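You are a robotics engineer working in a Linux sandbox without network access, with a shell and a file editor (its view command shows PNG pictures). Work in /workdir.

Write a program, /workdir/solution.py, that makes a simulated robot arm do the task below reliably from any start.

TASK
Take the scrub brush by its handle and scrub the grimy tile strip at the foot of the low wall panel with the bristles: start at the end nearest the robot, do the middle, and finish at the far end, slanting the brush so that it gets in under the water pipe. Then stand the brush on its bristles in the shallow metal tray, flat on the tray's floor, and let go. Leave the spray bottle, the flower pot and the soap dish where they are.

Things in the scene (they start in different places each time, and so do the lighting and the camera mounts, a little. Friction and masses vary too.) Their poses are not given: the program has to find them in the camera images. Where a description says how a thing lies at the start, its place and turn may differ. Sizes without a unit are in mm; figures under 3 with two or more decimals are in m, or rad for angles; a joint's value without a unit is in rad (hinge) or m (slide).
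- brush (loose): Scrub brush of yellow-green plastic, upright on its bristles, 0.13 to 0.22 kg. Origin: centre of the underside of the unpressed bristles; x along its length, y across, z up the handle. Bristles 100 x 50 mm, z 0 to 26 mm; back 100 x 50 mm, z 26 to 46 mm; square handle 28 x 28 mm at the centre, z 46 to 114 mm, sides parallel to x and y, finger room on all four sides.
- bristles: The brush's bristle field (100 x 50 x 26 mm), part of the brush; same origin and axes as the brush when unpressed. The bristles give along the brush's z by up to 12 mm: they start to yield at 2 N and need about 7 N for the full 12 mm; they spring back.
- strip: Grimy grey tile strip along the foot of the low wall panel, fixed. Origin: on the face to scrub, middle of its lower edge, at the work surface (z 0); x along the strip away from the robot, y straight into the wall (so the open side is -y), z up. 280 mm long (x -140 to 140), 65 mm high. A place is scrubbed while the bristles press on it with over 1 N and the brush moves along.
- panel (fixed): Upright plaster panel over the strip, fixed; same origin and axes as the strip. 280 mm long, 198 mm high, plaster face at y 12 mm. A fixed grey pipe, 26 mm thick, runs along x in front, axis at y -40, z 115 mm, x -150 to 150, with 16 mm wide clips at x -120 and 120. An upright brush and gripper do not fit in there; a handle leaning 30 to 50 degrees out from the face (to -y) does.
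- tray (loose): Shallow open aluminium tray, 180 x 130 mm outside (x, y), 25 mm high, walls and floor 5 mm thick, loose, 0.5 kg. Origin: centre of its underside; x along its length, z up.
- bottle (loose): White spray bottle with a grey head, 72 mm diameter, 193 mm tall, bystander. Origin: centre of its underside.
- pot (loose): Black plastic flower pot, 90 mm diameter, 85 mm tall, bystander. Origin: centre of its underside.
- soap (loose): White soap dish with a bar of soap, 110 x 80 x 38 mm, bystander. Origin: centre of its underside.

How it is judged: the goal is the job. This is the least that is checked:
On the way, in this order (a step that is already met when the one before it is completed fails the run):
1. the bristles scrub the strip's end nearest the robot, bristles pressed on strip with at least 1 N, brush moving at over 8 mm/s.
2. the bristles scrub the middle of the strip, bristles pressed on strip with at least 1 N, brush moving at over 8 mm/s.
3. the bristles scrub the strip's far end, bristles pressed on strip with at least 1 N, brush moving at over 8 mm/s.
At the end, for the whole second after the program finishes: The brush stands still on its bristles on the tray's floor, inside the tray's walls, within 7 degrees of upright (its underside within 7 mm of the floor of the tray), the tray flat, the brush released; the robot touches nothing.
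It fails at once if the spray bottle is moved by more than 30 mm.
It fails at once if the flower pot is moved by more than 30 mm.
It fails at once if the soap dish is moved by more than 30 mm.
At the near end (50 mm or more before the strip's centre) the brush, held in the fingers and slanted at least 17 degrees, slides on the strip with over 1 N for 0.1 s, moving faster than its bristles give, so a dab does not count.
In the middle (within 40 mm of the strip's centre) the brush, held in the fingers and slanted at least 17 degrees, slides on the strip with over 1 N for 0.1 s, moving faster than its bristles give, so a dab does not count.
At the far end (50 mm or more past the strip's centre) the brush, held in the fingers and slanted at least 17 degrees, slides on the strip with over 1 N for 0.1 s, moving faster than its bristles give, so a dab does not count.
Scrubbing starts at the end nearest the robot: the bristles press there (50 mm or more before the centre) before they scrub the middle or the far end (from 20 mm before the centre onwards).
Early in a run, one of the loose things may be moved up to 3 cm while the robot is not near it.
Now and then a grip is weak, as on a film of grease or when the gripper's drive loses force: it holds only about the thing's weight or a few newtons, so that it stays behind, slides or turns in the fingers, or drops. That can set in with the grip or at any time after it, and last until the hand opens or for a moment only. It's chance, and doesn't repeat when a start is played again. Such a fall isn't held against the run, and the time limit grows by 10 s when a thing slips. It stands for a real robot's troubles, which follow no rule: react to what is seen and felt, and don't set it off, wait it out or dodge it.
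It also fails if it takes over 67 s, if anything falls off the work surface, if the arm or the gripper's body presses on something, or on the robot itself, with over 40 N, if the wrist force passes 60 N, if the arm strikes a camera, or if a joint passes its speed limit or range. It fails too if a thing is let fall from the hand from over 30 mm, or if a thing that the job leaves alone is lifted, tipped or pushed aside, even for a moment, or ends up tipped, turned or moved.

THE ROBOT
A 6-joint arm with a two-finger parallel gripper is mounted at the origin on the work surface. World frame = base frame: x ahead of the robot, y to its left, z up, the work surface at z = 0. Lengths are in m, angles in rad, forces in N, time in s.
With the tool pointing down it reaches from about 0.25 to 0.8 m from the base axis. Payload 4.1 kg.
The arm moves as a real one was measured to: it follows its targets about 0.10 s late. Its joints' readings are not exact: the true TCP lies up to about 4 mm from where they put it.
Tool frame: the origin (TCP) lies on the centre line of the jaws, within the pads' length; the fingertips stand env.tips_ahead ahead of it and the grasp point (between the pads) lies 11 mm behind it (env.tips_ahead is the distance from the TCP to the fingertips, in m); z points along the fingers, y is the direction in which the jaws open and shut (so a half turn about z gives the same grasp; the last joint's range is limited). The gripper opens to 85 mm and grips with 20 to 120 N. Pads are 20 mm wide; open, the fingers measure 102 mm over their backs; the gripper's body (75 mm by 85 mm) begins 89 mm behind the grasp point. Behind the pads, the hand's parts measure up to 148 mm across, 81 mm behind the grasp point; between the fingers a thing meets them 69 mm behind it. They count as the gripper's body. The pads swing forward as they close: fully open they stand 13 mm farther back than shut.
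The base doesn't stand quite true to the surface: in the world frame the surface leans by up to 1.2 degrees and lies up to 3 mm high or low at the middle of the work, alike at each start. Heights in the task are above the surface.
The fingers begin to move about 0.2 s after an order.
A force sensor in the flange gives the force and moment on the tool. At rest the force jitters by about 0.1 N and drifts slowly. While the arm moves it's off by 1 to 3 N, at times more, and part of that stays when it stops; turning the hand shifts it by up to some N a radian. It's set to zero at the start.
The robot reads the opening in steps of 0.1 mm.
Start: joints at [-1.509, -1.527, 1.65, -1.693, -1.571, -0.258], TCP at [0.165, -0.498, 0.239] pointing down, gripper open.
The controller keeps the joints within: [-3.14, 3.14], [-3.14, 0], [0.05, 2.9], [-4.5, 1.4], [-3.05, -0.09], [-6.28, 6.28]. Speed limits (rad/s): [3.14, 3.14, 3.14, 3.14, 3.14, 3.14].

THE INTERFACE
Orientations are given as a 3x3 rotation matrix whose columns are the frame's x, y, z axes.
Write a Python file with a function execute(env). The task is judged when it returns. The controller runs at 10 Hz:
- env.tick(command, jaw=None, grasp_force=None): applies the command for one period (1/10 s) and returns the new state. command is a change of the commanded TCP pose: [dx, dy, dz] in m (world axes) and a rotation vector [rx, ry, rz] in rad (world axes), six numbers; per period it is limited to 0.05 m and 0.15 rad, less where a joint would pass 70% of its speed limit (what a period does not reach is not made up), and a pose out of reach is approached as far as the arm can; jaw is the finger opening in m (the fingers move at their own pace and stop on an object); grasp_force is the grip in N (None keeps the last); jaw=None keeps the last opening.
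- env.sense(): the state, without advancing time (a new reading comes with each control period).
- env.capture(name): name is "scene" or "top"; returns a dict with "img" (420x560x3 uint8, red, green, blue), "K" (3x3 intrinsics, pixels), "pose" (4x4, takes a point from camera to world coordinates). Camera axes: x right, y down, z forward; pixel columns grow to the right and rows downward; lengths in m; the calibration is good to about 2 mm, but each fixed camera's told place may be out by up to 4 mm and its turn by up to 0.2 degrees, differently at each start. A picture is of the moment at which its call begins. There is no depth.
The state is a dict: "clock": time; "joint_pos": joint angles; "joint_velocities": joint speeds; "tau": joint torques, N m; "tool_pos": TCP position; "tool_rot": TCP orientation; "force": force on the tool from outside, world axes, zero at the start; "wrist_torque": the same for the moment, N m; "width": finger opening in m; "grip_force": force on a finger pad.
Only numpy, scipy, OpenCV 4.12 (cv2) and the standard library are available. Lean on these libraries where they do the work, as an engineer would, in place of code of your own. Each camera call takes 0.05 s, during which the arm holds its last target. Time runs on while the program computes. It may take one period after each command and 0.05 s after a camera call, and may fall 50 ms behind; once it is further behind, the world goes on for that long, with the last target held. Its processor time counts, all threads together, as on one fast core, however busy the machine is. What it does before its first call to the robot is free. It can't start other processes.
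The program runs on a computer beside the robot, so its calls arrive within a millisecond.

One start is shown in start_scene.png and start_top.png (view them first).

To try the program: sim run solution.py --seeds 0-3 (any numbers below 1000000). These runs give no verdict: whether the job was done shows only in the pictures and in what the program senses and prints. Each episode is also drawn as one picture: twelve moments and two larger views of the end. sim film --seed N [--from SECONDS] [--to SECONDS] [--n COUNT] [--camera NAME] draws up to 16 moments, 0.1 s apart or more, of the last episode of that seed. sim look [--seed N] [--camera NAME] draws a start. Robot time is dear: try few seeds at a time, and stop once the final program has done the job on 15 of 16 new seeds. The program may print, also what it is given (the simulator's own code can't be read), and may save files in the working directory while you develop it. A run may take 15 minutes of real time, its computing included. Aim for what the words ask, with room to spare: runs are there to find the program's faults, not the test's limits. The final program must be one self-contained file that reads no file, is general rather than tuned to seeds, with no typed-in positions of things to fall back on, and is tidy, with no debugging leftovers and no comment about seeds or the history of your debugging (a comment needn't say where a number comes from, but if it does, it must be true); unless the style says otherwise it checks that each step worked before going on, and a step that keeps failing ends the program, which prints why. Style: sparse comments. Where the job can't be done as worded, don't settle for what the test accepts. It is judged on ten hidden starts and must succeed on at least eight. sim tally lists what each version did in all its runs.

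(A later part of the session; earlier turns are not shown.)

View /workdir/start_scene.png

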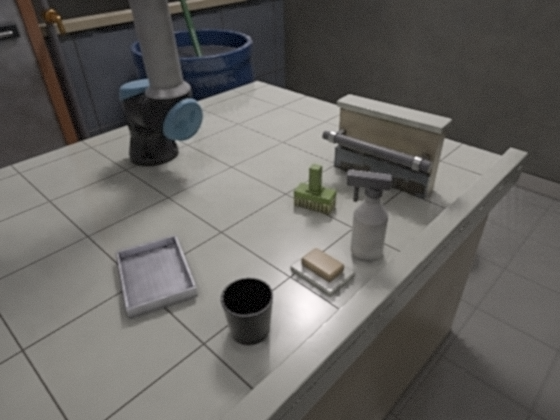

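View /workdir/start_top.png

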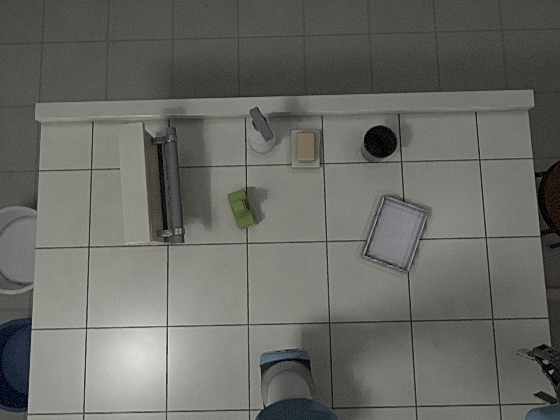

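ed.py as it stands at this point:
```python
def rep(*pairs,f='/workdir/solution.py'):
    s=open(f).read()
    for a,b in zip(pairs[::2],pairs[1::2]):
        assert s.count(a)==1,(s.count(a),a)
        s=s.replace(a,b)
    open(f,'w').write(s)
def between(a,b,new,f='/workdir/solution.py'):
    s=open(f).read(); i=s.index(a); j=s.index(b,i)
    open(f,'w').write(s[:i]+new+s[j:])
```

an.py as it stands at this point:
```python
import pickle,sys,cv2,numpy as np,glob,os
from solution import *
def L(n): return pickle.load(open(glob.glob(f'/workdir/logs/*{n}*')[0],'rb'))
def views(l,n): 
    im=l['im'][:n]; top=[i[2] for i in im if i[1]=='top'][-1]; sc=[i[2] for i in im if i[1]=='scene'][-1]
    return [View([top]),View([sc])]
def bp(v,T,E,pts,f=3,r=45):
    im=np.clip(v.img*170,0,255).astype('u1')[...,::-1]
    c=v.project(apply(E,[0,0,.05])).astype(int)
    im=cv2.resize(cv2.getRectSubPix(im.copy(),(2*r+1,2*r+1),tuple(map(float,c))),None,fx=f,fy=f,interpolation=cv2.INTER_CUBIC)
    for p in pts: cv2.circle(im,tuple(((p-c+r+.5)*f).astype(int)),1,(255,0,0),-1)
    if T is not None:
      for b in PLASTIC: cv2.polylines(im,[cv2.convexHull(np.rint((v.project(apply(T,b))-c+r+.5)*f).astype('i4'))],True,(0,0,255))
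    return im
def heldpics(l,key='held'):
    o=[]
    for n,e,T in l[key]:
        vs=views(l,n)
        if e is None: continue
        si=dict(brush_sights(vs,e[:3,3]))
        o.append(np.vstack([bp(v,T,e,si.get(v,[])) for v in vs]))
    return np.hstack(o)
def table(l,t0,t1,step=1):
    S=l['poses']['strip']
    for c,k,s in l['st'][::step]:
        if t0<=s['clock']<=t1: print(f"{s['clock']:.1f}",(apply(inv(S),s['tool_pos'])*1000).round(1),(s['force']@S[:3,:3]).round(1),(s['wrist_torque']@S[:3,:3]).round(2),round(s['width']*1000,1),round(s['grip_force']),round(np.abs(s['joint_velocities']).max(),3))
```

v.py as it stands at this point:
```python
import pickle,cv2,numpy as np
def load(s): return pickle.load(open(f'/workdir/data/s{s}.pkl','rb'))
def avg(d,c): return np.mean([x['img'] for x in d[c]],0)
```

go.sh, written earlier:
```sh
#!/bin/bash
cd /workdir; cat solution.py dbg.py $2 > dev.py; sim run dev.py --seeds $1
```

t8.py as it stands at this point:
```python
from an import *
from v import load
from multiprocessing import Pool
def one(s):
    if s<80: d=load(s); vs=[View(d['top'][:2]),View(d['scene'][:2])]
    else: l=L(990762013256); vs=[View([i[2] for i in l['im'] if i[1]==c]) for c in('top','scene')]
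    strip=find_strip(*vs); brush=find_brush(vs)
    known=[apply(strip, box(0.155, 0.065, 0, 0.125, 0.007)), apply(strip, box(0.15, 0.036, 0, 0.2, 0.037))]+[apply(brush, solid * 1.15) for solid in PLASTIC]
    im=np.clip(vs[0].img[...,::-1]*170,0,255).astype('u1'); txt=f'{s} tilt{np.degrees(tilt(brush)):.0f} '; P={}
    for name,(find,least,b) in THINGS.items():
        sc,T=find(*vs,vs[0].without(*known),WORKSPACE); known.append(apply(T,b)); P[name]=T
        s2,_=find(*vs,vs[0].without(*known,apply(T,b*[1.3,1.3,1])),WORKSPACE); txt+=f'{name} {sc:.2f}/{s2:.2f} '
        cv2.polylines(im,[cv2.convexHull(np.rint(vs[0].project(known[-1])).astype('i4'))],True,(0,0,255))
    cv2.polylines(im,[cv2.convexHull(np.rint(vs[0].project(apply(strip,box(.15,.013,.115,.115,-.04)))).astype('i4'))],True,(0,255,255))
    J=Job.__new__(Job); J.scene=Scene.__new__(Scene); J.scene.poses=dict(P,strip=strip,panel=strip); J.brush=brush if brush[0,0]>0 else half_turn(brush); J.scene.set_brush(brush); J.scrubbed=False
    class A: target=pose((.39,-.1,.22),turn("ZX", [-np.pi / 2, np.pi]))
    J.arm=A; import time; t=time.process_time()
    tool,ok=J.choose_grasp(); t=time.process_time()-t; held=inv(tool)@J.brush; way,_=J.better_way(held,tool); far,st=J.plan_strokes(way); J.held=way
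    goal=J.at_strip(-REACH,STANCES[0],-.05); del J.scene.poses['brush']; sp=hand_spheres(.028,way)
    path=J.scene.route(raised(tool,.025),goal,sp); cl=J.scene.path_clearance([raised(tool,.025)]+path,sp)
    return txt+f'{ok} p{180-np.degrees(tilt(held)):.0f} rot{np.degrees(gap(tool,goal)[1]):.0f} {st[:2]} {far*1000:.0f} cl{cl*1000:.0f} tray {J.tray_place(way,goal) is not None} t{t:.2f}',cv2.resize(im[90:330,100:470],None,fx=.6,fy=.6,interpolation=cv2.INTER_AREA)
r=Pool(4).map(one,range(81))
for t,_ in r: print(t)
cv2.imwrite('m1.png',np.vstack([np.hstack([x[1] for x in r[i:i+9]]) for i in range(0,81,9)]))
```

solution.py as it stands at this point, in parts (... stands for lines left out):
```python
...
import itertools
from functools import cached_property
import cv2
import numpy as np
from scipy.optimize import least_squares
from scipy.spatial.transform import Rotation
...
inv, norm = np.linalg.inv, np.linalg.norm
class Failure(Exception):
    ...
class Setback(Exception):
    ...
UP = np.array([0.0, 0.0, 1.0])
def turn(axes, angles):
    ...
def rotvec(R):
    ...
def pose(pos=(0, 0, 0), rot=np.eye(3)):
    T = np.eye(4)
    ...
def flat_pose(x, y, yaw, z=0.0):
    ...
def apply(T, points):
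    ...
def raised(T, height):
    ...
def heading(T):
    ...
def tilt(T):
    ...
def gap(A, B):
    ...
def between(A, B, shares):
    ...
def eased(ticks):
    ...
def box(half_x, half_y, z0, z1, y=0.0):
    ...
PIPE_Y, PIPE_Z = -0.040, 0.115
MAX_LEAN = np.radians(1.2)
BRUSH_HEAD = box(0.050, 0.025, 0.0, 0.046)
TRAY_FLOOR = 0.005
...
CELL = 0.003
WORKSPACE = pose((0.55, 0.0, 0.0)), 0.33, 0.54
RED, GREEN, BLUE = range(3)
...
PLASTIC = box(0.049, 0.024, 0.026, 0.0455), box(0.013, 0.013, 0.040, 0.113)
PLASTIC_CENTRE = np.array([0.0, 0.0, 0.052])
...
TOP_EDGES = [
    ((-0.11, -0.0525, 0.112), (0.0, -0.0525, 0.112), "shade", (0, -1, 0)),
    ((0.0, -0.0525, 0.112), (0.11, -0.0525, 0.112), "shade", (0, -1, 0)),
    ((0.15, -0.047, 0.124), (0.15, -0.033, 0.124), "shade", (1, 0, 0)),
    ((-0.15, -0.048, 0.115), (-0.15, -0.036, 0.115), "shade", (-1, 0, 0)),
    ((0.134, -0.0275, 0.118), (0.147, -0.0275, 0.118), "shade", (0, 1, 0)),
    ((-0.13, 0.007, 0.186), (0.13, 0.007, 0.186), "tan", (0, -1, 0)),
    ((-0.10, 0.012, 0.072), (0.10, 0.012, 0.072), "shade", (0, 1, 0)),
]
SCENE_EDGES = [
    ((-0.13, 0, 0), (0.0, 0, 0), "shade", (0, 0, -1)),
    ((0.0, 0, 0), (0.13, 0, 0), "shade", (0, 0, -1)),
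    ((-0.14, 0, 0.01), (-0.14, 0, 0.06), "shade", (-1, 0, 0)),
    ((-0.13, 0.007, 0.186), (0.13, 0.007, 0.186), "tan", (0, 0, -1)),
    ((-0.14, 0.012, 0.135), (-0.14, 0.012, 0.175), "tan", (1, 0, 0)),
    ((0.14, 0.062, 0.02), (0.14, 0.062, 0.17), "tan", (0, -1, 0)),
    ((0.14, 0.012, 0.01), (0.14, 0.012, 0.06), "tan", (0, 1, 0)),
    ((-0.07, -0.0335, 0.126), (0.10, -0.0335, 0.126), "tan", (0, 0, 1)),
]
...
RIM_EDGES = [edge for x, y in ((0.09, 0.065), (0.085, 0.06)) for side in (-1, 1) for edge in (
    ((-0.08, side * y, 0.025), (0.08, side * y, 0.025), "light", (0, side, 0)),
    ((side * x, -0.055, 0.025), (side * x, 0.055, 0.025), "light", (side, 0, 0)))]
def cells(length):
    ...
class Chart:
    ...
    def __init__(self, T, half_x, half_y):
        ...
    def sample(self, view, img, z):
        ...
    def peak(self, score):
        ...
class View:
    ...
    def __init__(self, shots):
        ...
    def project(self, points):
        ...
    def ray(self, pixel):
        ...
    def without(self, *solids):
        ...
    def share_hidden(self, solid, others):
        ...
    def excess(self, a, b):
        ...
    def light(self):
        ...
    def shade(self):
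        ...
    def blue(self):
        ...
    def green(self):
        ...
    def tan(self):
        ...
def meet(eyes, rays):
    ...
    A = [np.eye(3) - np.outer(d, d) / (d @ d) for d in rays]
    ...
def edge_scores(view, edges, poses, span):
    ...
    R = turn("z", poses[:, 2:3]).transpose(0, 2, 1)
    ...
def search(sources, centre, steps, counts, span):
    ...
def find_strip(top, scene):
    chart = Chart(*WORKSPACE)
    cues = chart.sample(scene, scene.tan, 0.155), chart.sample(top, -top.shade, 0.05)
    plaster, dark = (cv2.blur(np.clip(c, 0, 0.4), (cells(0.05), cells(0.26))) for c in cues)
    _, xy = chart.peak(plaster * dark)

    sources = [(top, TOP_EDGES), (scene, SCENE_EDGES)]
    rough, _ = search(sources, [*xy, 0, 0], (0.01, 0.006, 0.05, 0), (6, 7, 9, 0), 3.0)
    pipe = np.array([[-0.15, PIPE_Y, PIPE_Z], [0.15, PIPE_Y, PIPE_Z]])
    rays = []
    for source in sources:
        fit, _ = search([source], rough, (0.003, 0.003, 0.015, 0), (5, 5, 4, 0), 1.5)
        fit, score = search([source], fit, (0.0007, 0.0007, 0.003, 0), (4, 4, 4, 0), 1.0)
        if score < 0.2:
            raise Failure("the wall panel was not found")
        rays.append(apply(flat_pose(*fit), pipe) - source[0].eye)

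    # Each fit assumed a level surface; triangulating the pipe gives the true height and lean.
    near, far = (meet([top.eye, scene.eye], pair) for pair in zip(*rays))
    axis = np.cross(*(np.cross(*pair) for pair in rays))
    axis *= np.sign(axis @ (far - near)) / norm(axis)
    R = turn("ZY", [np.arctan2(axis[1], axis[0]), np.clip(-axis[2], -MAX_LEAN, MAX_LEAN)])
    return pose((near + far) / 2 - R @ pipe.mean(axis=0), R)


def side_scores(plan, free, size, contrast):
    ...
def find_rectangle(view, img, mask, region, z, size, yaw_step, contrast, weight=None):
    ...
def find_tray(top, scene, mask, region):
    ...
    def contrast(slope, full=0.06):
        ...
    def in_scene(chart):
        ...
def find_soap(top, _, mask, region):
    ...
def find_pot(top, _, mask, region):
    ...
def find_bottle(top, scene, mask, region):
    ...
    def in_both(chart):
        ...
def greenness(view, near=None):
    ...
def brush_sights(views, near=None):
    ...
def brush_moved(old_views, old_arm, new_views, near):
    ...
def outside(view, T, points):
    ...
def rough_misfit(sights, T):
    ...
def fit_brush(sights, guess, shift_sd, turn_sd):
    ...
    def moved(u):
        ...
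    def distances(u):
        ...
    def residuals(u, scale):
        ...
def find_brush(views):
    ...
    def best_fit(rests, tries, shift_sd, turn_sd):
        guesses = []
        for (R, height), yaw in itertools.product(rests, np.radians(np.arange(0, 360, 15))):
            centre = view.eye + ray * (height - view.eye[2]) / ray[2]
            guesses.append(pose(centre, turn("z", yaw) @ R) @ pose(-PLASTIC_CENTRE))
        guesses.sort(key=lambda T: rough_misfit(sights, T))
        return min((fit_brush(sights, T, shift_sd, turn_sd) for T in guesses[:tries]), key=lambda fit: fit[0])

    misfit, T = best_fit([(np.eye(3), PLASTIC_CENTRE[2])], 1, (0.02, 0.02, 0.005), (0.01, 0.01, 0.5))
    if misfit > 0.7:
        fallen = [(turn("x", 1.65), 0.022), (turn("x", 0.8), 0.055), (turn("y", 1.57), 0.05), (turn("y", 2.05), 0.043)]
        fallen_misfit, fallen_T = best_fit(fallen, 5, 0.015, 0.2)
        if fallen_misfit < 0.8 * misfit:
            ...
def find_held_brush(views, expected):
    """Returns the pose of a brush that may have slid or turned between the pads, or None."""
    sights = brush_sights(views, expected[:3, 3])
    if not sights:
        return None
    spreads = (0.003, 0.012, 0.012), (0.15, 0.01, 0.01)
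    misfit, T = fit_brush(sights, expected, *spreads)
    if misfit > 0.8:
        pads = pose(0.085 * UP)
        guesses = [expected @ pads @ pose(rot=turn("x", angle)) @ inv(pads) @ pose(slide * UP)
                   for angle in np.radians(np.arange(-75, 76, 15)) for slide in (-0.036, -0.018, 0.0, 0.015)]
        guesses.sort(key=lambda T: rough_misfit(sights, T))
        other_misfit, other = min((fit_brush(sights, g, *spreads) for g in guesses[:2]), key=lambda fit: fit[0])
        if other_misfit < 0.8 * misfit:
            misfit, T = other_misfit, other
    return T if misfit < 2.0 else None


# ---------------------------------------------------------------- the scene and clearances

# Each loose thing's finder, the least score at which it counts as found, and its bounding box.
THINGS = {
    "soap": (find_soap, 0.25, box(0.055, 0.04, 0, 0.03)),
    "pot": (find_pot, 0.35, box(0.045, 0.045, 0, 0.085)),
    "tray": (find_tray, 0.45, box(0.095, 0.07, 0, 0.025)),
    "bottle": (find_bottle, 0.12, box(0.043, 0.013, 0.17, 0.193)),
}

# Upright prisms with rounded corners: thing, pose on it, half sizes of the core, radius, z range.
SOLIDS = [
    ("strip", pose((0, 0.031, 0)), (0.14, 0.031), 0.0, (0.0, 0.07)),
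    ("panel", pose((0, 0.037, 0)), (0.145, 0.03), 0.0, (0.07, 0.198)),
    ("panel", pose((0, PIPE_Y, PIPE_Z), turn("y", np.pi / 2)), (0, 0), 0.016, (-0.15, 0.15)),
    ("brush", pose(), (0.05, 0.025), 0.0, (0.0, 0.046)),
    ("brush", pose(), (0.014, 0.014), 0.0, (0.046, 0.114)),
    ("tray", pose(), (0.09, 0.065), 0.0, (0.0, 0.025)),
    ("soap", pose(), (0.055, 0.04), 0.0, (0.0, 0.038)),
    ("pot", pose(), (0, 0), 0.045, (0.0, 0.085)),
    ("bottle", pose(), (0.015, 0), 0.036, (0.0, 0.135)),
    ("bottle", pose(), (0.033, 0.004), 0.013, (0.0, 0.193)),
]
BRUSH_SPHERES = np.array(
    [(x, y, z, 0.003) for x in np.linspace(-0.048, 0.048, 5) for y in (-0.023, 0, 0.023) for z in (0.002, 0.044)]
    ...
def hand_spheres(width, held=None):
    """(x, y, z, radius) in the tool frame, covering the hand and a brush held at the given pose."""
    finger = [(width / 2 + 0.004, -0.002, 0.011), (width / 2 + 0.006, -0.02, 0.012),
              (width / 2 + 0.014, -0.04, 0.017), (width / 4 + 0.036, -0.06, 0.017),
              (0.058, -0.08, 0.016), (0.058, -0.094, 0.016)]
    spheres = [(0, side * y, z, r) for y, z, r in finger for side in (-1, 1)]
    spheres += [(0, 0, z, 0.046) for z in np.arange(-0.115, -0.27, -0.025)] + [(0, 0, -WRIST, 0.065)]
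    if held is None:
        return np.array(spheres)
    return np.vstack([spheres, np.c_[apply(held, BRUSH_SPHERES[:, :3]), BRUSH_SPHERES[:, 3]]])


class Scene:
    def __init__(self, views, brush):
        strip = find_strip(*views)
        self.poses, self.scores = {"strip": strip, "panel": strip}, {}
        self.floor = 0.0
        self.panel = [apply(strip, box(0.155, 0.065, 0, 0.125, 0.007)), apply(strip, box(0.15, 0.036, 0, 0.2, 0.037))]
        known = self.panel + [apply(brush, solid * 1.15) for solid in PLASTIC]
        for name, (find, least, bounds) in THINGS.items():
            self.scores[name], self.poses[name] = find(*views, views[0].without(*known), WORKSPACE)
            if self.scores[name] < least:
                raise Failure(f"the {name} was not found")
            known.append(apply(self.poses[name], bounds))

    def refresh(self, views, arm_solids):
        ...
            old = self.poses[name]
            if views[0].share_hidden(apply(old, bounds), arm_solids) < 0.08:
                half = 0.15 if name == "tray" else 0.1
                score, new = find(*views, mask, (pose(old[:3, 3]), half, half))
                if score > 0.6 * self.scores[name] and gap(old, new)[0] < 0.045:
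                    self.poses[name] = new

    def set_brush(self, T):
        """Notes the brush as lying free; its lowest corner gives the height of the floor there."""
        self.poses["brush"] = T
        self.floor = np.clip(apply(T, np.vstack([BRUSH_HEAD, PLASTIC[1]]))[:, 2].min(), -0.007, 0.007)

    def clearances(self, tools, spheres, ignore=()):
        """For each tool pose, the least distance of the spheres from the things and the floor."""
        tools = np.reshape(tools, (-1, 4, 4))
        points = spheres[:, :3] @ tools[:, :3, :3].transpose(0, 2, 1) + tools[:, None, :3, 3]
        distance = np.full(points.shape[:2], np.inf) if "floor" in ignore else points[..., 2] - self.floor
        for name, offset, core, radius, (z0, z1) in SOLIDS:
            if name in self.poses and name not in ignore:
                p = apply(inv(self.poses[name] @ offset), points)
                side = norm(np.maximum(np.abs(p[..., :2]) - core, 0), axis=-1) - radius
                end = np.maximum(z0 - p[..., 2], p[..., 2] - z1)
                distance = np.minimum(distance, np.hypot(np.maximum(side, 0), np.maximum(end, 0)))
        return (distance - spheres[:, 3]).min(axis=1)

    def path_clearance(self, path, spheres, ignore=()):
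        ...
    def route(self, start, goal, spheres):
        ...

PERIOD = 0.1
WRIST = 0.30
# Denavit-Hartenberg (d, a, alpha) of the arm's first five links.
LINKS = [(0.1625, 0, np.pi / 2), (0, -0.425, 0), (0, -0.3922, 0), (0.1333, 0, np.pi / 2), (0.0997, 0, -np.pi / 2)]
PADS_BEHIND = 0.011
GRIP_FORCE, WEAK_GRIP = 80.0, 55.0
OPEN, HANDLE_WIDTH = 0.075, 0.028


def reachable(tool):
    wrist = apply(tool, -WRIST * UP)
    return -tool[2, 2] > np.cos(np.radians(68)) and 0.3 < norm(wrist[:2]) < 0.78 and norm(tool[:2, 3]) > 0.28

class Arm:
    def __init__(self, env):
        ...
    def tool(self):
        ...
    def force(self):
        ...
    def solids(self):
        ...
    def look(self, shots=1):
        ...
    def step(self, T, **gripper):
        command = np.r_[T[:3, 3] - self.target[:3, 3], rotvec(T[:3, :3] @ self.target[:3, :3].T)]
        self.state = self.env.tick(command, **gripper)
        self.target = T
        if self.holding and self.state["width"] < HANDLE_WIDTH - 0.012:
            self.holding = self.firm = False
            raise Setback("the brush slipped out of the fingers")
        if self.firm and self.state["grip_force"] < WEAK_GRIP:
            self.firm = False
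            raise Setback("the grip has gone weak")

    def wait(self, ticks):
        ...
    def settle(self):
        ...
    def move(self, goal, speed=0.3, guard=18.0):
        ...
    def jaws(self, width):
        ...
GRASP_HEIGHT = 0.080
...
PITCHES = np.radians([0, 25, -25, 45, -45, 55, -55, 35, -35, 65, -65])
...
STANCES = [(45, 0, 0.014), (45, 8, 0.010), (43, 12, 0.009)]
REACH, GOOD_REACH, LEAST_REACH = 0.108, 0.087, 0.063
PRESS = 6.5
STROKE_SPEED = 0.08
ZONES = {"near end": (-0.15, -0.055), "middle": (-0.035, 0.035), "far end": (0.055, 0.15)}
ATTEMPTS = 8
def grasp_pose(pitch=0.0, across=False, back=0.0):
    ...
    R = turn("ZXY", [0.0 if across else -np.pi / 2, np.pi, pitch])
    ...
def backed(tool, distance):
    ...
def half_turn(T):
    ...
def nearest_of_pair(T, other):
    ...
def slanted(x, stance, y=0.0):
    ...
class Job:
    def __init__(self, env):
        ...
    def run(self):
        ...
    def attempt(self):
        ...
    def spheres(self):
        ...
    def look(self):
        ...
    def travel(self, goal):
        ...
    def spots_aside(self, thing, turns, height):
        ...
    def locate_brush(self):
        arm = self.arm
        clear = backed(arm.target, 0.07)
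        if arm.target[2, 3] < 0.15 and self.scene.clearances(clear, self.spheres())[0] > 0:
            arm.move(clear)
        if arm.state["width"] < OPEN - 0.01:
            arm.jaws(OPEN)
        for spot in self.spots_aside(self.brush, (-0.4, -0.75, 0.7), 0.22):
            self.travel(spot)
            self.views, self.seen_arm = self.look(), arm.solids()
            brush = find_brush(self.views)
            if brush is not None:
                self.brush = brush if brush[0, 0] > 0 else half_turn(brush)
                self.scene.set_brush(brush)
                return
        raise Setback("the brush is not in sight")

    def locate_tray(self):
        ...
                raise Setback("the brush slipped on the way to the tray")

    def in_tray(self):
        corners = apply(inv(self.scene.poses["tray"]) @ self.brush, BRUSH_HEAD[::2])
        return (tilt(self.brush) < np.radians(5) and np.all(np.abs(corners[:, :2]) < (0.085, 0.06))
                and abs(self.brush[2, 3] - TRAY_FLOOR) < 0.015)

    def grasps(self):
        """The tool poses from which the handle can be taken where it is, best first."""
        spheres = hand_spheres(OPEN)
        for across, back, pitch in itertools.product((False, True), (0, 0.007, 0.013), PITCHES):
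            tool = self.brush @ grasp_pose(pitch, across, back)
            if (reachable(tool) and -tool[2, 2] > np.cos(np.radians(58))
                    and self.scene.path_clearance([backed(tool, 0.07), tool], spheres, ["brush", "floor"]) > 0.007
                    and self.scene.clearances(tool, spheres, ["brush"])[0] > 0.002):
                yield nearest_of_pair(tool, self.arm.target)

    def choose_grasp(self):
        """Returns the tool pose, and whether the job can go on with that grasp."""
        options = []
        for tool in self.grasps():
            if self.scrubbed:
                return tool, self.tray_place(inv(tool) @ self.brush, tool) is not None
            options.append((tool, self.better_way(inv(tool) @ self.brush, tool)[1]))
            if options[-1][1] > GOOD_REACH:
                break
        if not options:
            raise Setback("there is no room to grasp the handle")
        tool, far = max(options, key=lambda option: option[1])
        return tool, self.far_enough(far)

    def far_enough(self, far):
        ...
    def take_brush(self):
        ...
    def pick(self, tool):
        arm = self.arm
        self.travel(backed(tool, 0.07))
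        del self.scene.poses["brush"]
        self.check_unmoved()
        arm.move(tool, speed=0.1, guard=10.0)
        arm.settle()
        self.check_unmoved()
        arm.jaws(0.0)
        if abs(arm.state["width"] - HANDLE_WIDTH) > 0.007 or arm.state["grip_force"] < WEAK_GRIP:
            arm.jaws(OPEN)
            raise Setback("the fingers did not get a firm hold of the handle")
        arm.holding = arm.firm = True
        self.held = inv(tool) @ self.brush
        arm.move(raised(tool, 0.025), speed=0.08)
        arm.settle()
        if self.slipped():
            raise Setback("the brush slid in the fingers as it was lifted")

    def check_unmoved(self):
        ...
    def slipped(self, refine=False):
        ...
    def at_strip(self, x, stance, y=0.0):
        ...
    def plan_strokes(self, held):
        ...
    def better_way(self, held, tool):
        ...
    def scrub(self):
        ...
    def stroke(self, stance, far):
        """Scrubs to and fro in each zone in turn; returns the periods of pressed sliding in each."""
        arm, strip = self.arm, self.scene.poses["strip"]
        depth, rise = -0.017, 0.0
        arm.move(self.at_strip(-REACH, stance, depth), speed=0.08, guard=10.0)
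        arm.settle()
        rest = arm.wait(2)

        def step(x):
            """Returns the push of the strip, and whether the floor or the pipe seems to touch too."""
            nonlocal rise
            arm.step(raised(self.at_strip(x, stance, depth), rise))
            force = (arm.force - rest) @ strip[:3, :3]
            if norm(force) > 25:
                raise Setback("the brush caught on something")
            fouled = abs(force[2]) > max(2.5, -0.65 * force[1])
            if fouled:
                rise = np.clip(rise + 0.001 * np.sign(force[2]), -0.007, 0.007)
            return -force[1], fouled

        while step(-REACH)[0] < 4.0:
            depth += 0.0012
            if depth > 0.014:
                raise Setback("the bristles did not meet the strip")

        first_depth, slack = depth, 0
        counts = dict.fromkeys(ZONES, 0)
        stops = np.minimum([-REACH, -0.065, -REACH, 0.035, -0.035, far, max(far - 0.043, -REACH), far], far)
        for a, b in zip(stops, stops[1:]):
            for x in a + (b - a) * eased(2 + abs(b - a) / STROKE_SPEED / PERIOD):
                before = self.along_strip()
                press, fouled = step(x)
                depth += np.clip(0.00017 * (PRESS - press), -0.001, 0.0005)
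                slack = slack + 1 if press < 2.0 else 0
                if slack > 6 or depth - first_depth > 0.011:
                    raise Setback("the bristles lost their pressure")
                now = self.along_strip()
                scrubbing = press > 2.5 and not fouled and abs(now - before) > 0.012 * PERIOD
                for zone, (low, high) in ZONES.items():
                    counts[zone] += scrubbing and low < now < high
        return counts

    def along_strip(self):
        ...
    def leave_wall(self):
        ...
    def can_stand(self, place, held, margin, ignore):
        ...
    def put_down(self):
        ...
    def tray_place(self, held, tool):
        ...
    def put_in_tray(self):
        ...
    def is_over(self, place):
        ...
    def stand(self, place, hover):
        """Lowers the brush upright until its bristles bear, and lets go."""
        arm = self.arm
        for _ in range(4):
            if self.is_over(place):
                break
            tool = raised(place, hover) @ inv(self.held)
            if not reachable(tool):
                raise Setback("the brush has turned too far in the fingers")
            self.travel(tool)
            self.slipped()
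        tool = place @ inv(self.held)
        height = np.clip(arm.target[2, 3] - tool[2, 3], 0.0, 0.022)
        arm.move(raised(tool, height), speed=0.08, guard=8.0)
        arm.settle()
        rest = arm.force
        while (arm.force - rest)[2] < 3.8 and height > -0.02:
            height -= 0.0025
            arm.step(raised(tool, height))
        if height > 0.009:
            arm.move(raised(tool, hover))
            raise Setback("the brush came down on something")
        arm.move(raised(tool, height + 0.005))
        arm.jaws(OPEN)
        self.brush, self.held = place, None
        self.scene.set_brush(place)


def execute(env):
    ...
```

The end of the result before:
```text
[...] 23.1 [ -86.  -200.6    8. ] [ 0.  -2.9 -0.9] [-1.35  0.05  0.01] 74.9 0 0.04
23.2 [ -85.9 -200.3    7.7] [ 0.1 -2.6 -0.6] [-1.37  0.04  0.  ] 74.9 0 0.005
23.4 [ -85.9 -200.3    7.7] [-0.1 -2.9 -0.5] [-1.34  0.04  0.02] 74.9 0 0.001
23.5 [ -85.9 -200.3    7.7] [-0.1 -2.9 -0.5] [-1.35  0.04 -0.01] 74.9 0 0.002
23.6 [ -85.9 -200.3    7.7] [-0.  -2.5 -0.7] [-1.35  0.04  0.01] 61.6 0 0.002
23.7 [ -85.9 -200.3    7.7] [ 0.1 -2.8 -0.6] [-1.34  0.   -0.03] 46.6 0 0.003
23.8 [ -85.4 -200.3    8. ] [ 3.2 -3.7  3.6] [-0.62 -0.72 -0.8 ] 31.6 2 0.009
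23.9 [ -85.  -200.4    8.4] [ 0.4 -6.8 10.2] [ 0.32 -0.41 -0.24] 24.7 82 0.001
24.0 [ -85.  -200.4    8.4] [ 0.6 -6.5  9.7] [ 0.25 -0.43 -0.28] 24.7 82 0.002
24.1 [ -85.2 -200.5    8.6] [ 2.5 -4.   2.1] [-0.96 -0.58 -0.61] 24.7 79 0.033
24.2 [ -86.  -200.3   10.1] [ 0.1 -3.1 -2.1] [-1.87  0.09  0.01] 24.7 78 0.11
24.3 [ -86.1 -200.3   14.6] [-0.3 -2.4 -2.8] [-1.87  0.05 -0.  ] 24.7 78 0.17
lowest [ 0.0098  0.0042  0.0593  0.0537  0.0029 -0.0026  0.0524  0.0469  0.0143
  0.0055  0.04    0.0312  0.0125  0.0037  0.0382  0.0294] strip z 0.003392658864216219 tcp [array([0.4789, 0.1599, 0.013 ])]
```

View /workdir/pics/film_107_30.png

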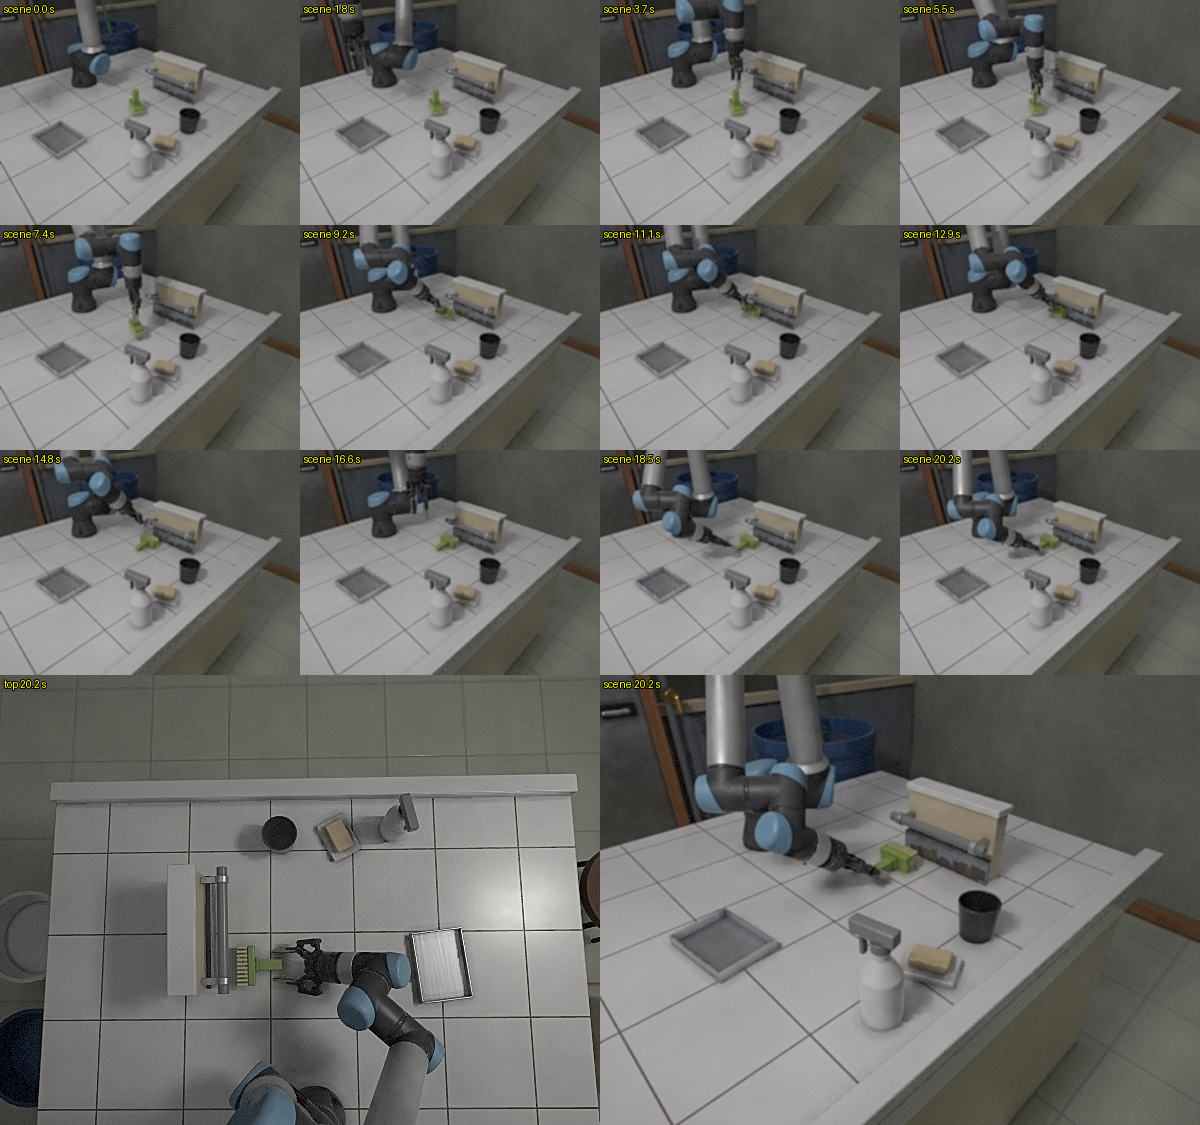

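```bash
cd /workdir; python3 - <<'E'
from ed import *
between('    def set_brush','    def clearances','')
rep('        self.floor = 0.0\n','        self.floor = max(0.0, strip[2, 3])\n',
'''                self.brush = brush if brush[0, 0] > 0 else half_turn(brush)
                self.scene.set_brush(brush)
''','''                self.brush = self.scene.poses["brush"] = brush if brush[0, 0] > 0 else half_turn(brush)
''','''        self.brush, self.held = place, None
        self.scene.set_brush(place)
''','''        self.brush = self.scene.poses["brush"] = place
        self.held = None
''',
'''    spheres += [(0, 0, z, 0.046)''','''    spheres += [(x, side * (width / 2 + 0.004), 0.006, 0.003) for x in (-0.009, 0.009) for side in (-1, 1)]
    spheres += [(0, 0, z, 0.046)''',
'''    ("tray", pose(), (0.09, 0.065), 0.0, (0.0, 0.025)),
''','''    ("tray", pose(), (0.09, 0.065), 0.0, (0.0, TRAY_FLOOR)),
    *[("tray", pose((x, 0, 0)), (0.0025, 0.065), 0.0, (0.0, 0.025)) for x in (-0.0875, 0.0875)],
    *[("tray", pose((0, y, 0)), (0.09, 0.0025), 0.0, (0.0, 0.025)) for y in (-0.0625, 0.0625)],
''',
'best_fit(fallen, 5, 0.015, 0.2)','best_fit(fallen, 5, 0.015, (0.15, 0.15, 0.015))',
'if fallen_misfit < 0.8 * misfit:','if fallen_misfit < 0.8 * misfit and tilt(fallen_T) > np.radians(10):')
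between('    def grasps(self)','    def choose_grasp','''    def grasps(self):
        """The tool poses from which the handle can be taken where it is, best first."""
        spheres = hand_spheres(OPEN)
        depths = (0.0,) if tilt(self.brush) < np.radians(30) else (0.0, 0.006, 0.012, 0.017, 0.022)
        for across, back, pitch in itertools.product((False, True), depths, PITCHES):
            tool = self.brush @ grasp_pose(pitch, across, back)
            if (reachable(tool) and -tool[2, 2] > np.cos(np.radians(58))
                    and self.scene.path_clearance([backed(tool, 0.07), tool], spheres, ["brush"]) > 0.006):
                yield nearest_of_pair(tool, self.arm.target)

''')
rep("; J.scene.set_brush(brush)","; J.scene.poses['brush']=brush; J.scene.floor=max(0,strip[2,3])",f='t8.py')
E
./go.sh 30 ia.py | grep -v "^1 run"; ./go.sh 38-40 ia.py | grep -v "drawn"
```

```text
seed 30: ran (53.08 s, 1.78 s of it while the program computed)
  peaks (forces smoothed over 0.04 s; joint_speed as a share of its limit): {'wrist_N': 7.78, 'joint_speed': 0.53}
  printed:
    [0.0-2.6] locate_brush ([441, 17, -3], 'tilt', 0, 'in tray', [84, 358, -1])
    [2.6-2.6] choose_grasp (True, 0)
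      3.9 tray moved [-21, 25]
      6.9 held d [1, 3, -1] [ 0.7  0.  -0. ]
    [2.6-6.9] pick (0.026167, 80)
      9.2 held d [0, -3, 0] [-1.2 -0.3  0.3]
      inject stroke 18.6
      stance (45, 0, 0.014) 108 tool tilt 45
    Setback: the brush slipped out of the fingers
    [19.3-22.1] locate_brush ([574, 218, 26], 'tilt', 97, 'in tray', [255, 520, 28])
    [22.1-22.1] choose_grasp (True, 55)
      26.8 held d [1, 1, 0] [-1.4  0.4 -0.1]
    [22.1-26.8] pick (0.02192, 81)
      29.2 held d [1, 2, -2] [ 1.1 -0.2  0.2]
      stance (45, 0, 0.014) 108 tool tilt 10
    [29.2-40.3] stroke {'near end': 23, 'middle': 28, 'far end': 23}
      41.7 held d [3, 2, 1] [ 1.1 -0.2  0.2]
      42.9 held d [-3, 3, -11] [ 1.  -0.4 -0.3]
      46.4 held d [0, 0, 0] [ 0.3  0.4 -0.1]
    [42.9-49.5] stand [374, -318, 107]
    [49.5-51.6] locate_brush ([375, -324, 1], 'tilt', 0, 'in tray', [0, 2, 3])
    Done: the strip is scrubbed and the brush stands in the tray.
    log /workdir/logs/146412081873.pkl t 51.6
seed 30 drawn, picture: /workdir/pics/film_114_30.png
seed 38: ran (50.88 s, 1.97 s of it while the program computed)
  peaks (forces smoothed over 0.04 s; joint_speed as a share of its limit): {'wrist_N': 7.96, 'joint_speed': 0.39}
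  printed:
    [0.0-2.6] locate_brush ([464, -28, 1], 'tilt', 0, 'in tray', [-142, 125, 6])
    [2.6-2.6] choose_grasp (True, 0)
      6.9 held d [1, -5, 3] [-0.9 -0.1 -0. ]
    [2.6-6.9] pick (0.025893, 80)
      9.6 held d [5, 4, -3] [-2.9 -0.4  0.2]
      inject stroke 16.8
      stance (45, 0, 0.014) 108 tool tilt 45
    Setback: the brush slipped out of the fingers
    [17.5-20.3] locate_brush ([404, 251, 32], 'tilt', 96, 'in tray', [-300, 371, 34])
    [20.3-20.3] choose_grasp (True, 45)
      25.2 held d [3, -1, -1] [-0.3  0.8  0. ]
    [20.3-25.2] pick (0.022194, 81)
      27.6 held d [4, -1, 1] [2.2 0.2 0.4]
      stance (45, 0, 0.014) 108 tool tilt 1
    [27.6-38.9] stroke {'near end': 23, 'middle': 28, 'far end': 23}
      40.3 held d [2, -3, 8] [1.5 0.1 0.2]
      41.5 held d [4, -1, 3] [0.8 0.1 0.4]
      44.7 held d [1, -4, 1] [ 2.6 -0.2 -0.1]
    [41.5-47.4] stand [555, -190, 107]
    [47.4-49.3] locate_brush ([556, -196, 4], 'tilt', 0, 'in tray', [-4, 3, 6])
    Done: the strip is scrubbed and the brush stands in the tray.
    log /workdir/logs/200027106151.pkl t 49.3
seed 39: ran (53.73 s, 1.52 s of it while the program computed)
  peaks (forces smoothed over 0.04 s; joint_speed as a share of its limit): {'wrist_N': 7.82, 'joint_speed': 0.52}
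  printed:
    [0.0-2.2] locate_brush ([455, -35, 2], 'tilt', 0, 'in tray', [47, 266, 8])
    [2.2-2.2] choose_grasp (True, 0)
    Setback: the brush has been moved
    [3.7-5.8] locate_brush ([474, -36, 2], 'tilt', 0, 'in tray', [61, 256, 4])
    [5.8-5.8] choose_grasp (True, 0)
      10.3 held d [1, 3, 0] [-2.8 -0.1 -0.1]
    [5.8-10.3] pick (0.025755999999999998, 80)
      13.3 held d [2, 1, -5] [-2.5 -0.3  0.2]
      inject stroke 19.2
      stance (45, 0, 0.014) 108 tool tilt 45
    Setback: the brush slipped out of the fingers
    [20.0-22.8] locate_brush ([519, 291, 36], 'tilt', 99, 'in tray', [151, 568, 38])
    [22.8-22.8] choose_grasp (True, 65)
      27.3 held d [2, -2, -1] [-1.2  0.4 -0.2]
    [22.8-27.3] pick (0.02192, 81)
      29.0 held d [3, -1, 3] [-2. -0.  0.]
      stance (45, 0, 0.014) 108 tool tilt 20
    [29.0-40.4] stroke {'near end': 23, 'middle': 28, 'far end': 23}
      41.8 held d [1, 2, -2] [-1.8  0.1 -0.2]
      43.2 held d [1, 0, -4] [-0.6  0.  -0.3]
      46.8 held d [0, -4, 3] [-1.4  0.4 -0.5]
    [43.2-49.8] stand [446, -287, 103]
    [49.8-52.1] locate_brush ([448, -295, 6], 'tilt', 0, 'in tray', [5, -4, 9])
    Done: the strip is scrubbed and the brush stands in the tray.
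    log /workdir/logs/203722285030.pkl t 52.1
seed 40: stopped at 9.36 s: the force at the wrist passed 60 N (9.36 s, 0.9 s of it while the program computed)
  peaks (forces smoothed over 0.04 s; joint_speed as a share of its limit): {'wrist_N': 60.26, 'joint_speed': 0.5}
  printed:
    [0.0-2.5] locate_brush ([490, -65, 2], 'tilt', 0, 'in tray', [-24, 169, 1])
    [2.5-2.5] choose_grasp (True, 0)
      6.8 held d [0, 5, -1] [-0.7 -0.  -0.1]
    [2.5-6.8] pick (0.025755999999999998, 80)
      8.4 tray moved [-22, 5]
      8.4 held d [-1, 1, 1] [-0.2 -0.1  0.5]
      inject stroke 17.1
      stance (45, 0, 0.014) 108 tool tilt 45
    log /workdir/logs/162509818647.pkl t 9.3
3 run
```

```bash
cd /workdir; python3 -c "
from an import *
l=L(162509818647); table(l,6.8,10); print(l['poses']['strip'].round(3))
vs=[View([i[2] for i in l['im'][:4] if i[1]==c]) for c in('top','scene')]; S=l['poses']['strip']; o=[]
for v,E in zip(vs,(TOP_EDGES,SCENE_EDGES)):
  im=np.clip(v.img[...,::-1]*170,0,255).astype('u1'); im=cv2.resize(im,None,fx=1.7,fy=1.7,interpolation=cv2.INTER_CUBIC)
  for a,b,*_ in E: cv2.polylines(im,[np.rint((v.project(apply(S,[a,b]))+.5)*1.7).astype('i4')],False,(0,0,255))
  o.append(im)
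cv2.imwrite('m1.png',np.hstack(o))
"
```

View /workdir/m1.png

```text
6.8 [  16.1 -397.5  110.4] [ 0.3 -0.8 -1.8] [ 0.02  0.03 -0.01] 25.8 80 0.005
7.0 [  15.6 -396.5  110.3] [ 1.1 -1.2 -1.9] [-0.04  0.02 -0.02] 25.8 80 0.073
7.1 [  13.3 -391.2  109.8] [ 1.1 -0.8 -0.9] [-0.13 -0.03 -0.02] 25.8 80 0.253
7.2 [   7.8 -379.   108.5] [-1.  -3.  -1.1] [-0.18 -0.02 -0.02] 25.8 80 0.455
7.3 [  -0.8 -360.   106.5] [-0.5 -0.2 -0.4] [-0.28  0.   -0.02] 25.8 80 0.634
7.4 [ -12.  -335.2  103.9] [-0.5  0.6 -1.5] [-0.43  0.03 -0.02] 25.8 80 0.773
7.5 [ -25.2 -306.   100.8] [ 1.  -2.9 -2.1] [-0.58  0.06 -0.03] 25.8 80 0.865
7.6 [ -39.6 -274.1   97.6] [ 2.  -0.8 -3.1] [-0.74  0.08 -0.01] 25.8 80 0.909
7.7 [ -54.3 -241.4   94.2] [ 0.6 -1.4 -2.5] [-0.92  0.11 -0.  ] 25.8 80 0.892
7.8 [ -68.6 -209.9   91.1] [-0.8 -0.1 -1.9] [-0.94 -0.01 -0.03] 25.8 80 0.837
7.9 [ -81.3 -181.2   88.4] [ 0.7 -1.9  1.5] [-0.81 -0.17 -0.09] 25.8 80 0.727
8.0 [ -92.3 -157.2   86.1] [ 2.  -1.3  1. ] [-0.82 -0.19 -0.06] 25.8 80 0.578
8.1 [-100.6 -139.2   84.4] [ 0.5 -2.6  0.9] [-0.82 -0.21 -0.05] 25.8 80 0.397
8.2 [-105.7 -128.2   83.4] [ 0.4 -2.   0.7] [-0.87 -0.2  -0.07] 25.8 80 0.194
8.3 [-107.6 -123.9   83.1] [ 1.  -1.9  0.9] [-0.89 -0.19 -0.08] 25.8 80 0.053
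8.4 [-107.9 -123.1   83. ] [ 0.4 -2.2  0.7] [-0.95 -0.18 -0.06] 25.8 80 0.007
8.8 [-108.  -122.5   83. ] [ 0.4 -2.3  0.9] [-0.95 -0.13 -0.01] 25.8 80 0.044
8.9 [-107.9 -120.4   82.6] [ 0.2 -2.6  1.4] [-0.93 -0.12 -0.03] 25.8 80 0.151
9.0 [-107.7 -115.7   81.7] [ 0.5 -2.8  2.3] [-0.8  -0.16 -0.01] 25.8 80 0.259
9.1 [-107.5 -108.8   80.5] [ 0.3 -3.1  2.6] [-0.61 -0.18 -0.02] 25.8 80 0.336
9.2 [-107.4 -101.    78.9] [-0.5 -8.1  0.1] [-2.85 -0.05 -0.19] 25.8 81 0.352
9.3 [-107.3  -94.2   76.6] [-11.6 -46.2  27.6] [-5.49  2.18  2.06] 25.8 87 0.341
[[ 0.992  0.127  0.018  0.523]
 [-0.127  0.992 -0.002  0.331]
 [-0.018  0.     1.    -0.014]
 [ 0.     0.     0.     1.   ]]
```

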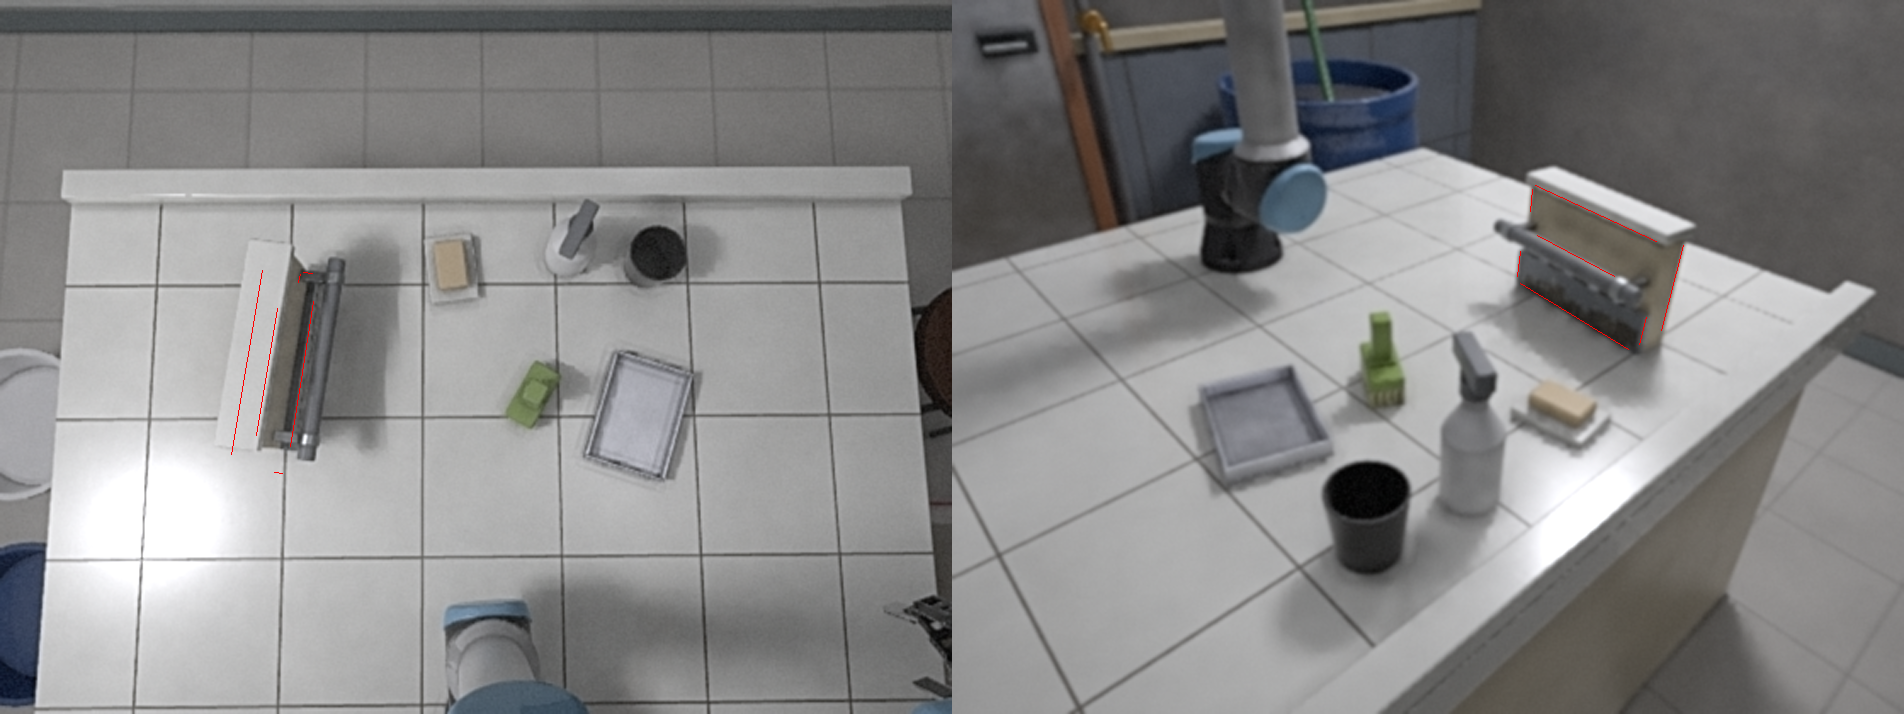

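```bash
cd /workdir; cat > sets.py <<'E'
from an import *
from v import load
LOGS=sorted(glob.glob('/workdir/logs/*'),key=os.path.getmtime)
N=80+len(LOGS)
def start(s):
    if s<80: d=load(s); return [View(d['top'][:2]),View(d['scene'][:2])]
    l=pickle.load(open(LOGS[s-80],'rb')); return [View([i[2] for i in l['im'][:4] if i[1]==c]) for c in('top','scene')]
E
cat > t11.py <<'E'
from sets import *
import solution
from multiprocessing import Pool
_s=solution.search
def one(s):
    R=[]
    def sr(*a): r=_s(*a); R.append((np.array(a[1]),)+r); return r
    solution.search=sr; S=find_strip(*start(s))
    return s,S[2,3],R
r=Pool(4).map(one,range(N))
r.sort(key=lambda x:min(x[2][-1][2],x[2][-3][2]))
for s,z,R in r[:8]+r[-2:]: print(s,round(z*1000),'seed',R[0][0][:2].round(3),[(f[:3].round(3).tolist(),round(sc,2)) for _,f,sc in R])
print(np.sort([x[1]*1000 for x in r]).round())
print('seed offset',np.abs([x[2][0][0]-x[2][-1][1] for x in r]).max(0),np.mean([x[2][0][0]-x[2][-1][1] for x in r],0))
E
OMP_NUM_THREADS=1 python3 t11.py
```

```text
76 2 seed [0.643 0.273] [([0.643, 0.261, 0.0], np.float32(0.49)), ([0.637, 0.261, 0.0], np.float32(0.48)), ([0.638, 0.26, -0.012], np.float32(0.43)), ([0.637, 0.264, -0.06], np.float32(0.41)), ([0.637, 0.263, -0.066], np.float32(0.32))]
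67 1 seed [0.604 0.177] [([0.594, 0.177, 0.05], np.float32(0.61)), ([0.597, 0.177, 0.05], np.float32(0.72)), ([0.598, 0.177, 0.038], np.float32(0.67)), ([0.594, 0.177, 0.02], np.float32(0.44)), ([0.595, 0.176, 0.017], np.float32(0.36))]
57 5 seed [0.613 0.267] [([0.613, 0.273, 0.15], np.float32(0.53)), ([0.613, 0.27, 0.135], np.float32(0.54)), ([0.615, 0.271, 0.126], np.float32(0.52)), ([0.61, 0.276, 0.105], np.float32(0.46)), ([0.609, 0.278, 0.117], np.float32(0.37))]
64 4 seed [0.658 0.186] [([0.638, 0.198, 0.05], np.float32(0.6)), ([0.638, 0.195, 0.08], np.float32(0.6)), ([0.637, 0.195, 0.089], np.float32(0.57)), ([0.635, 0.201, 0.065], np.float32(0.47)), ([0.635, 0.202, 0.071], np.float32(0.38))]
78 -5 seed [0.649 0.18 ] [([0.639, 0.192, 0.05], np.float32(0.53)), ([0.633, 0.201, 0.065], np.float32(0.52)), ([0.634, 0.2, 0.071], np.float32(0.45)), ([0.636, 0.186, 0.035], np.float32(0.48)), ([0.637, 0.185, 0.035], np.float32(0.38))]
104 -5 seed [0.649 0.18 ] [([0.639, 0.192, 0.05], np.float32(0.52)), ([0.633, 0.201, 0.065], np.float32(0.51)), ([0.634, 0.2, 0.071], np.float32(0.45)), ([0.636, 0.186, 0.035], np.float32(0.48)), ([0.637, 0.185, 0.035], np.float32(0.39))]
44 8 seed [0.535 0.288] [([0.535, 0.276, 0.0], np.float32(0.6)), ([0.532, 0.273, 0.06], np.float32(0.63)), ([0.532, 0.274, 0.072], np.float32(0.61)), ([0.526, 0.291, 0.03], np.float32(0.47)), ([0.526, 0.292, 0.042], np.float32(0.39))]
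25 -3 seed [0.592 0.261] [([0.572, 0.267, -0.05], np.float32(0.71)), ([0.569, 0.267, -0.035], np.float32(0.76)), ([0.57, 0.267, -0.035], np.float32(0.73)), ([0.575, 0.261, -0.065], np.float32(0.52)), ([0.574, 0.262, -0.068], np.float32(0.4))]
50 4 seed [0.487 0.297] [([0.477, 0.303, 0.05], np.float32(0.78)), ([0.474, 0.3, 0.05], np.float32(0.78)), ([0.474, 0.301, 0.05], np.float32(0.75)), ([0.471, 0.306, 0.02], np.float32(0.65)), ([0.47, 0.308, 0.02], np.float32(0.54))]
49 5 seed [0.514 0.354] [([0.494, 0.354, -0.1], np.float32(0.73)), ([0.494, 0.354, -0.115], np.float32(0.65)), ([0.493, 0.355, -0.103], np.float32(0.59)), ([0.485, 0.357, -0.13], np.float32(0.67)), ([0.485, 0.358, -0.121], np.float32(0.56))]
[-14.  -5.  -5.  -4.  -3.  -3.  -3.  -3.  -3.  -3.  -3.  -2.  -2.  -2.
  -2.  -2.  -2.  -2.  -1.  -1.  -1.  -1.  -1.  -1.  -1.  -0.  -0.  -0.
  -0.  -0.  -0.   0.   0.   0.   0.   0.   1.   1.   1.   1.   1.   1.
   1.   1.   1.   1.   1.   2.   2.   2.   2.   2.   2.   2.   2.   2.
   2.   2.   2.   2.   3.   3.   3.   3.   3.   3.   3.   3.   3.   3.
   3.   4.   4.   4.   4.   4.   4.   4.   4.   4.   4.   4.   5.   5.
   5.   5.   5.   5.   5.   5.   5.   5.   5.   5.   5.   5.   5.   6.
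   6.   6.   6.   6.   6.   6.   6.   6.   6.   6.   6.   7.   7.   7.
   7.   8.   8.   8.   9.]
seed offset [0.0374 0.0178 0.168  0.    ] [ 0.01828376 -0.00209145  0.03836752  0.        ]
```

```bash
cd /workdir; cat >> t11.py <<'E'
for s,z,R in r:
    if z<-.01: print(s,round(z*1000),'seed',R[0][0][:2].round(3),[(f[:3].round(3).tolist(),round(float(sc),2)) for _,f,sc in R]); bad=s
vs=start(bad)
for T in ([.523,.331,-.12,0],[.545,.30,-.12,0]):
  f,sc=_s([(vs[0],TOP_EDGES)],T,(.002,.002,.01,0),(8,8,3,0),1.0); print(f,sc,[round(float(edge_scores(vs[0],[e],f[None],1.)[0]),2) for e in TOP_EDGES])
E
OMP_NUM_THREADS=1 python3 t11.py | tail -3
```

```text
114 -14 seed [0.568 0.294] [([0.538, 0.312, -0.15], 0.61), ([0.526, 0.327, -0.12], 0.46), ([0.525, 0.329, -0.132], 0.43), ([0.544, 0.303, -0.15], 0.63), ([0.542, 0.304, -0.156], 0.53)]
[ 0.525  0.329 -0.13   0.   ] 0.43082967 [0.66, 0.89, 0.88, 0.03, 0.62, 0.0, -0.06]
[ 0.543  0.286 -0.13   0.   ] 0.6225024 [0.52, 0.51, 0.75, 0.88, 0.67, 0.21, 0.81]
```

```bash
cd /workdir; python3 - <<'E'
from ed import *
rep('(0.003, 0.003, 0.015, 0), (5, 5, 4, 0)','(0.003, 0.003, 0.02, 0), (10, 12, 4, 0)',
'''    return pose((near + far) / 2 - R @ pipe.mean(axis=0), R)
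''','''    strip = pose((near + far) / 2 - R @ pipe.mean(axis=0), R)
    if abs(strip[2, 3]) > 0.02:
        raise Failure("the cameras disagree about where the wall panel is")
    return strip
''',
'''        if abs(arm.state["width"] - HANDLE_WIDTH) > 0.007 or arm.state["grip_force"] < WEAK_GRIP:''','''        if not LEAST_WIDTH < arm.state["width"] < HANDLE_WIDTH + 0.006 or arm.state["grip_force"] < WEAK_GRIP:''',
'self.state["width"] < HANDLE_WIDTH - 0.012','self.state["width"] < LEAST_WIDTH','OPEN, HANDLE_WIDTH = 0.075, 0.028','OPEN, HANDLE_WIDTH, LEAST_WIDTH = 0.075, 0.028, 0.017',
'stance, depth), speed=0.08, guard=10.0)','stance, depth), speed=0.05, guard=7.0)')
E
cat > t11.py <<'E'
from sets import *
import solution
from multiprocessing import Pool
_s=solution.search
def one(s):
    R=[]
    def sr(*a): r=_s(*a); R.append((np.array(a[1]),)+r); return r
    solution.search=sr; vs=start(s); S=find_strip(*vs)
    alt=[]
    for k,(v,E) in enumerate(zip(vs,(TOP_EDGES,SCENE_EDGES))):
        f=R[1+2*k][1]; P=R[0][1]+np.array(list(itertools.product(range(-10,11),range(-12,13),range(-4,5),[0])))*(.003,.003,.02,0)
        sc=edge_scores(v,E,P,1.5); alt.append(sc[norm(P[:,:2]-f[:2],axis=1)>.013].max()/sc.max())
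    return [s,S[2,3]*1000,*((R[2][1]-R[4][1])[:3]*1000),R[2][2]*100,R[4][2]*100,*np.array(alt)*100]
r=np.array(Pool(4).map(one,range(N))); np.set_printoptions(suppress=True,linewidth=150)
print('s z dx dy dyaw top scene alt_top alt_scene'); print(r.min(0).round(),r.max(0).round(),r.std(0).round(1),r.mean(0).round(1),r[114].round(),sep='\n'); print(r[np.argsort(-r[:,7:].max(1))[:8]].round())
E
OMP_NUM_THREADS=1 python3 t11.py
```

```text
multiprocessing.pool.RemoteTraceback: 
"""
Traceback (most recent call last):
  File "/workdir/t11.py", line 8, in one
    solution.search=sr; vs=start(s); S=find_strip(*vs)
                                       ~~~~~~~~~~^^^^^
  File "/workdir/solution.py", line 252, in find_strip
    raise Failure("the cameras disagree about where the wall panel is")
solution.Failure: the cameras disagree about where the wall panel is
"""

The above exception was the direct cause of the following exception:

Traceback (most recent call last):
  File "/workdir/t11.py", line 14, in <module>
    r=np.array(Pool(4).map(one,range(N))); np.set_printoptions(suppress=True,linewidth=150)
               ~~~~~~~~~~~^^^^^^^^^^^^^^
solution.Failure: the cameras disagree about where the wall panel is
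```

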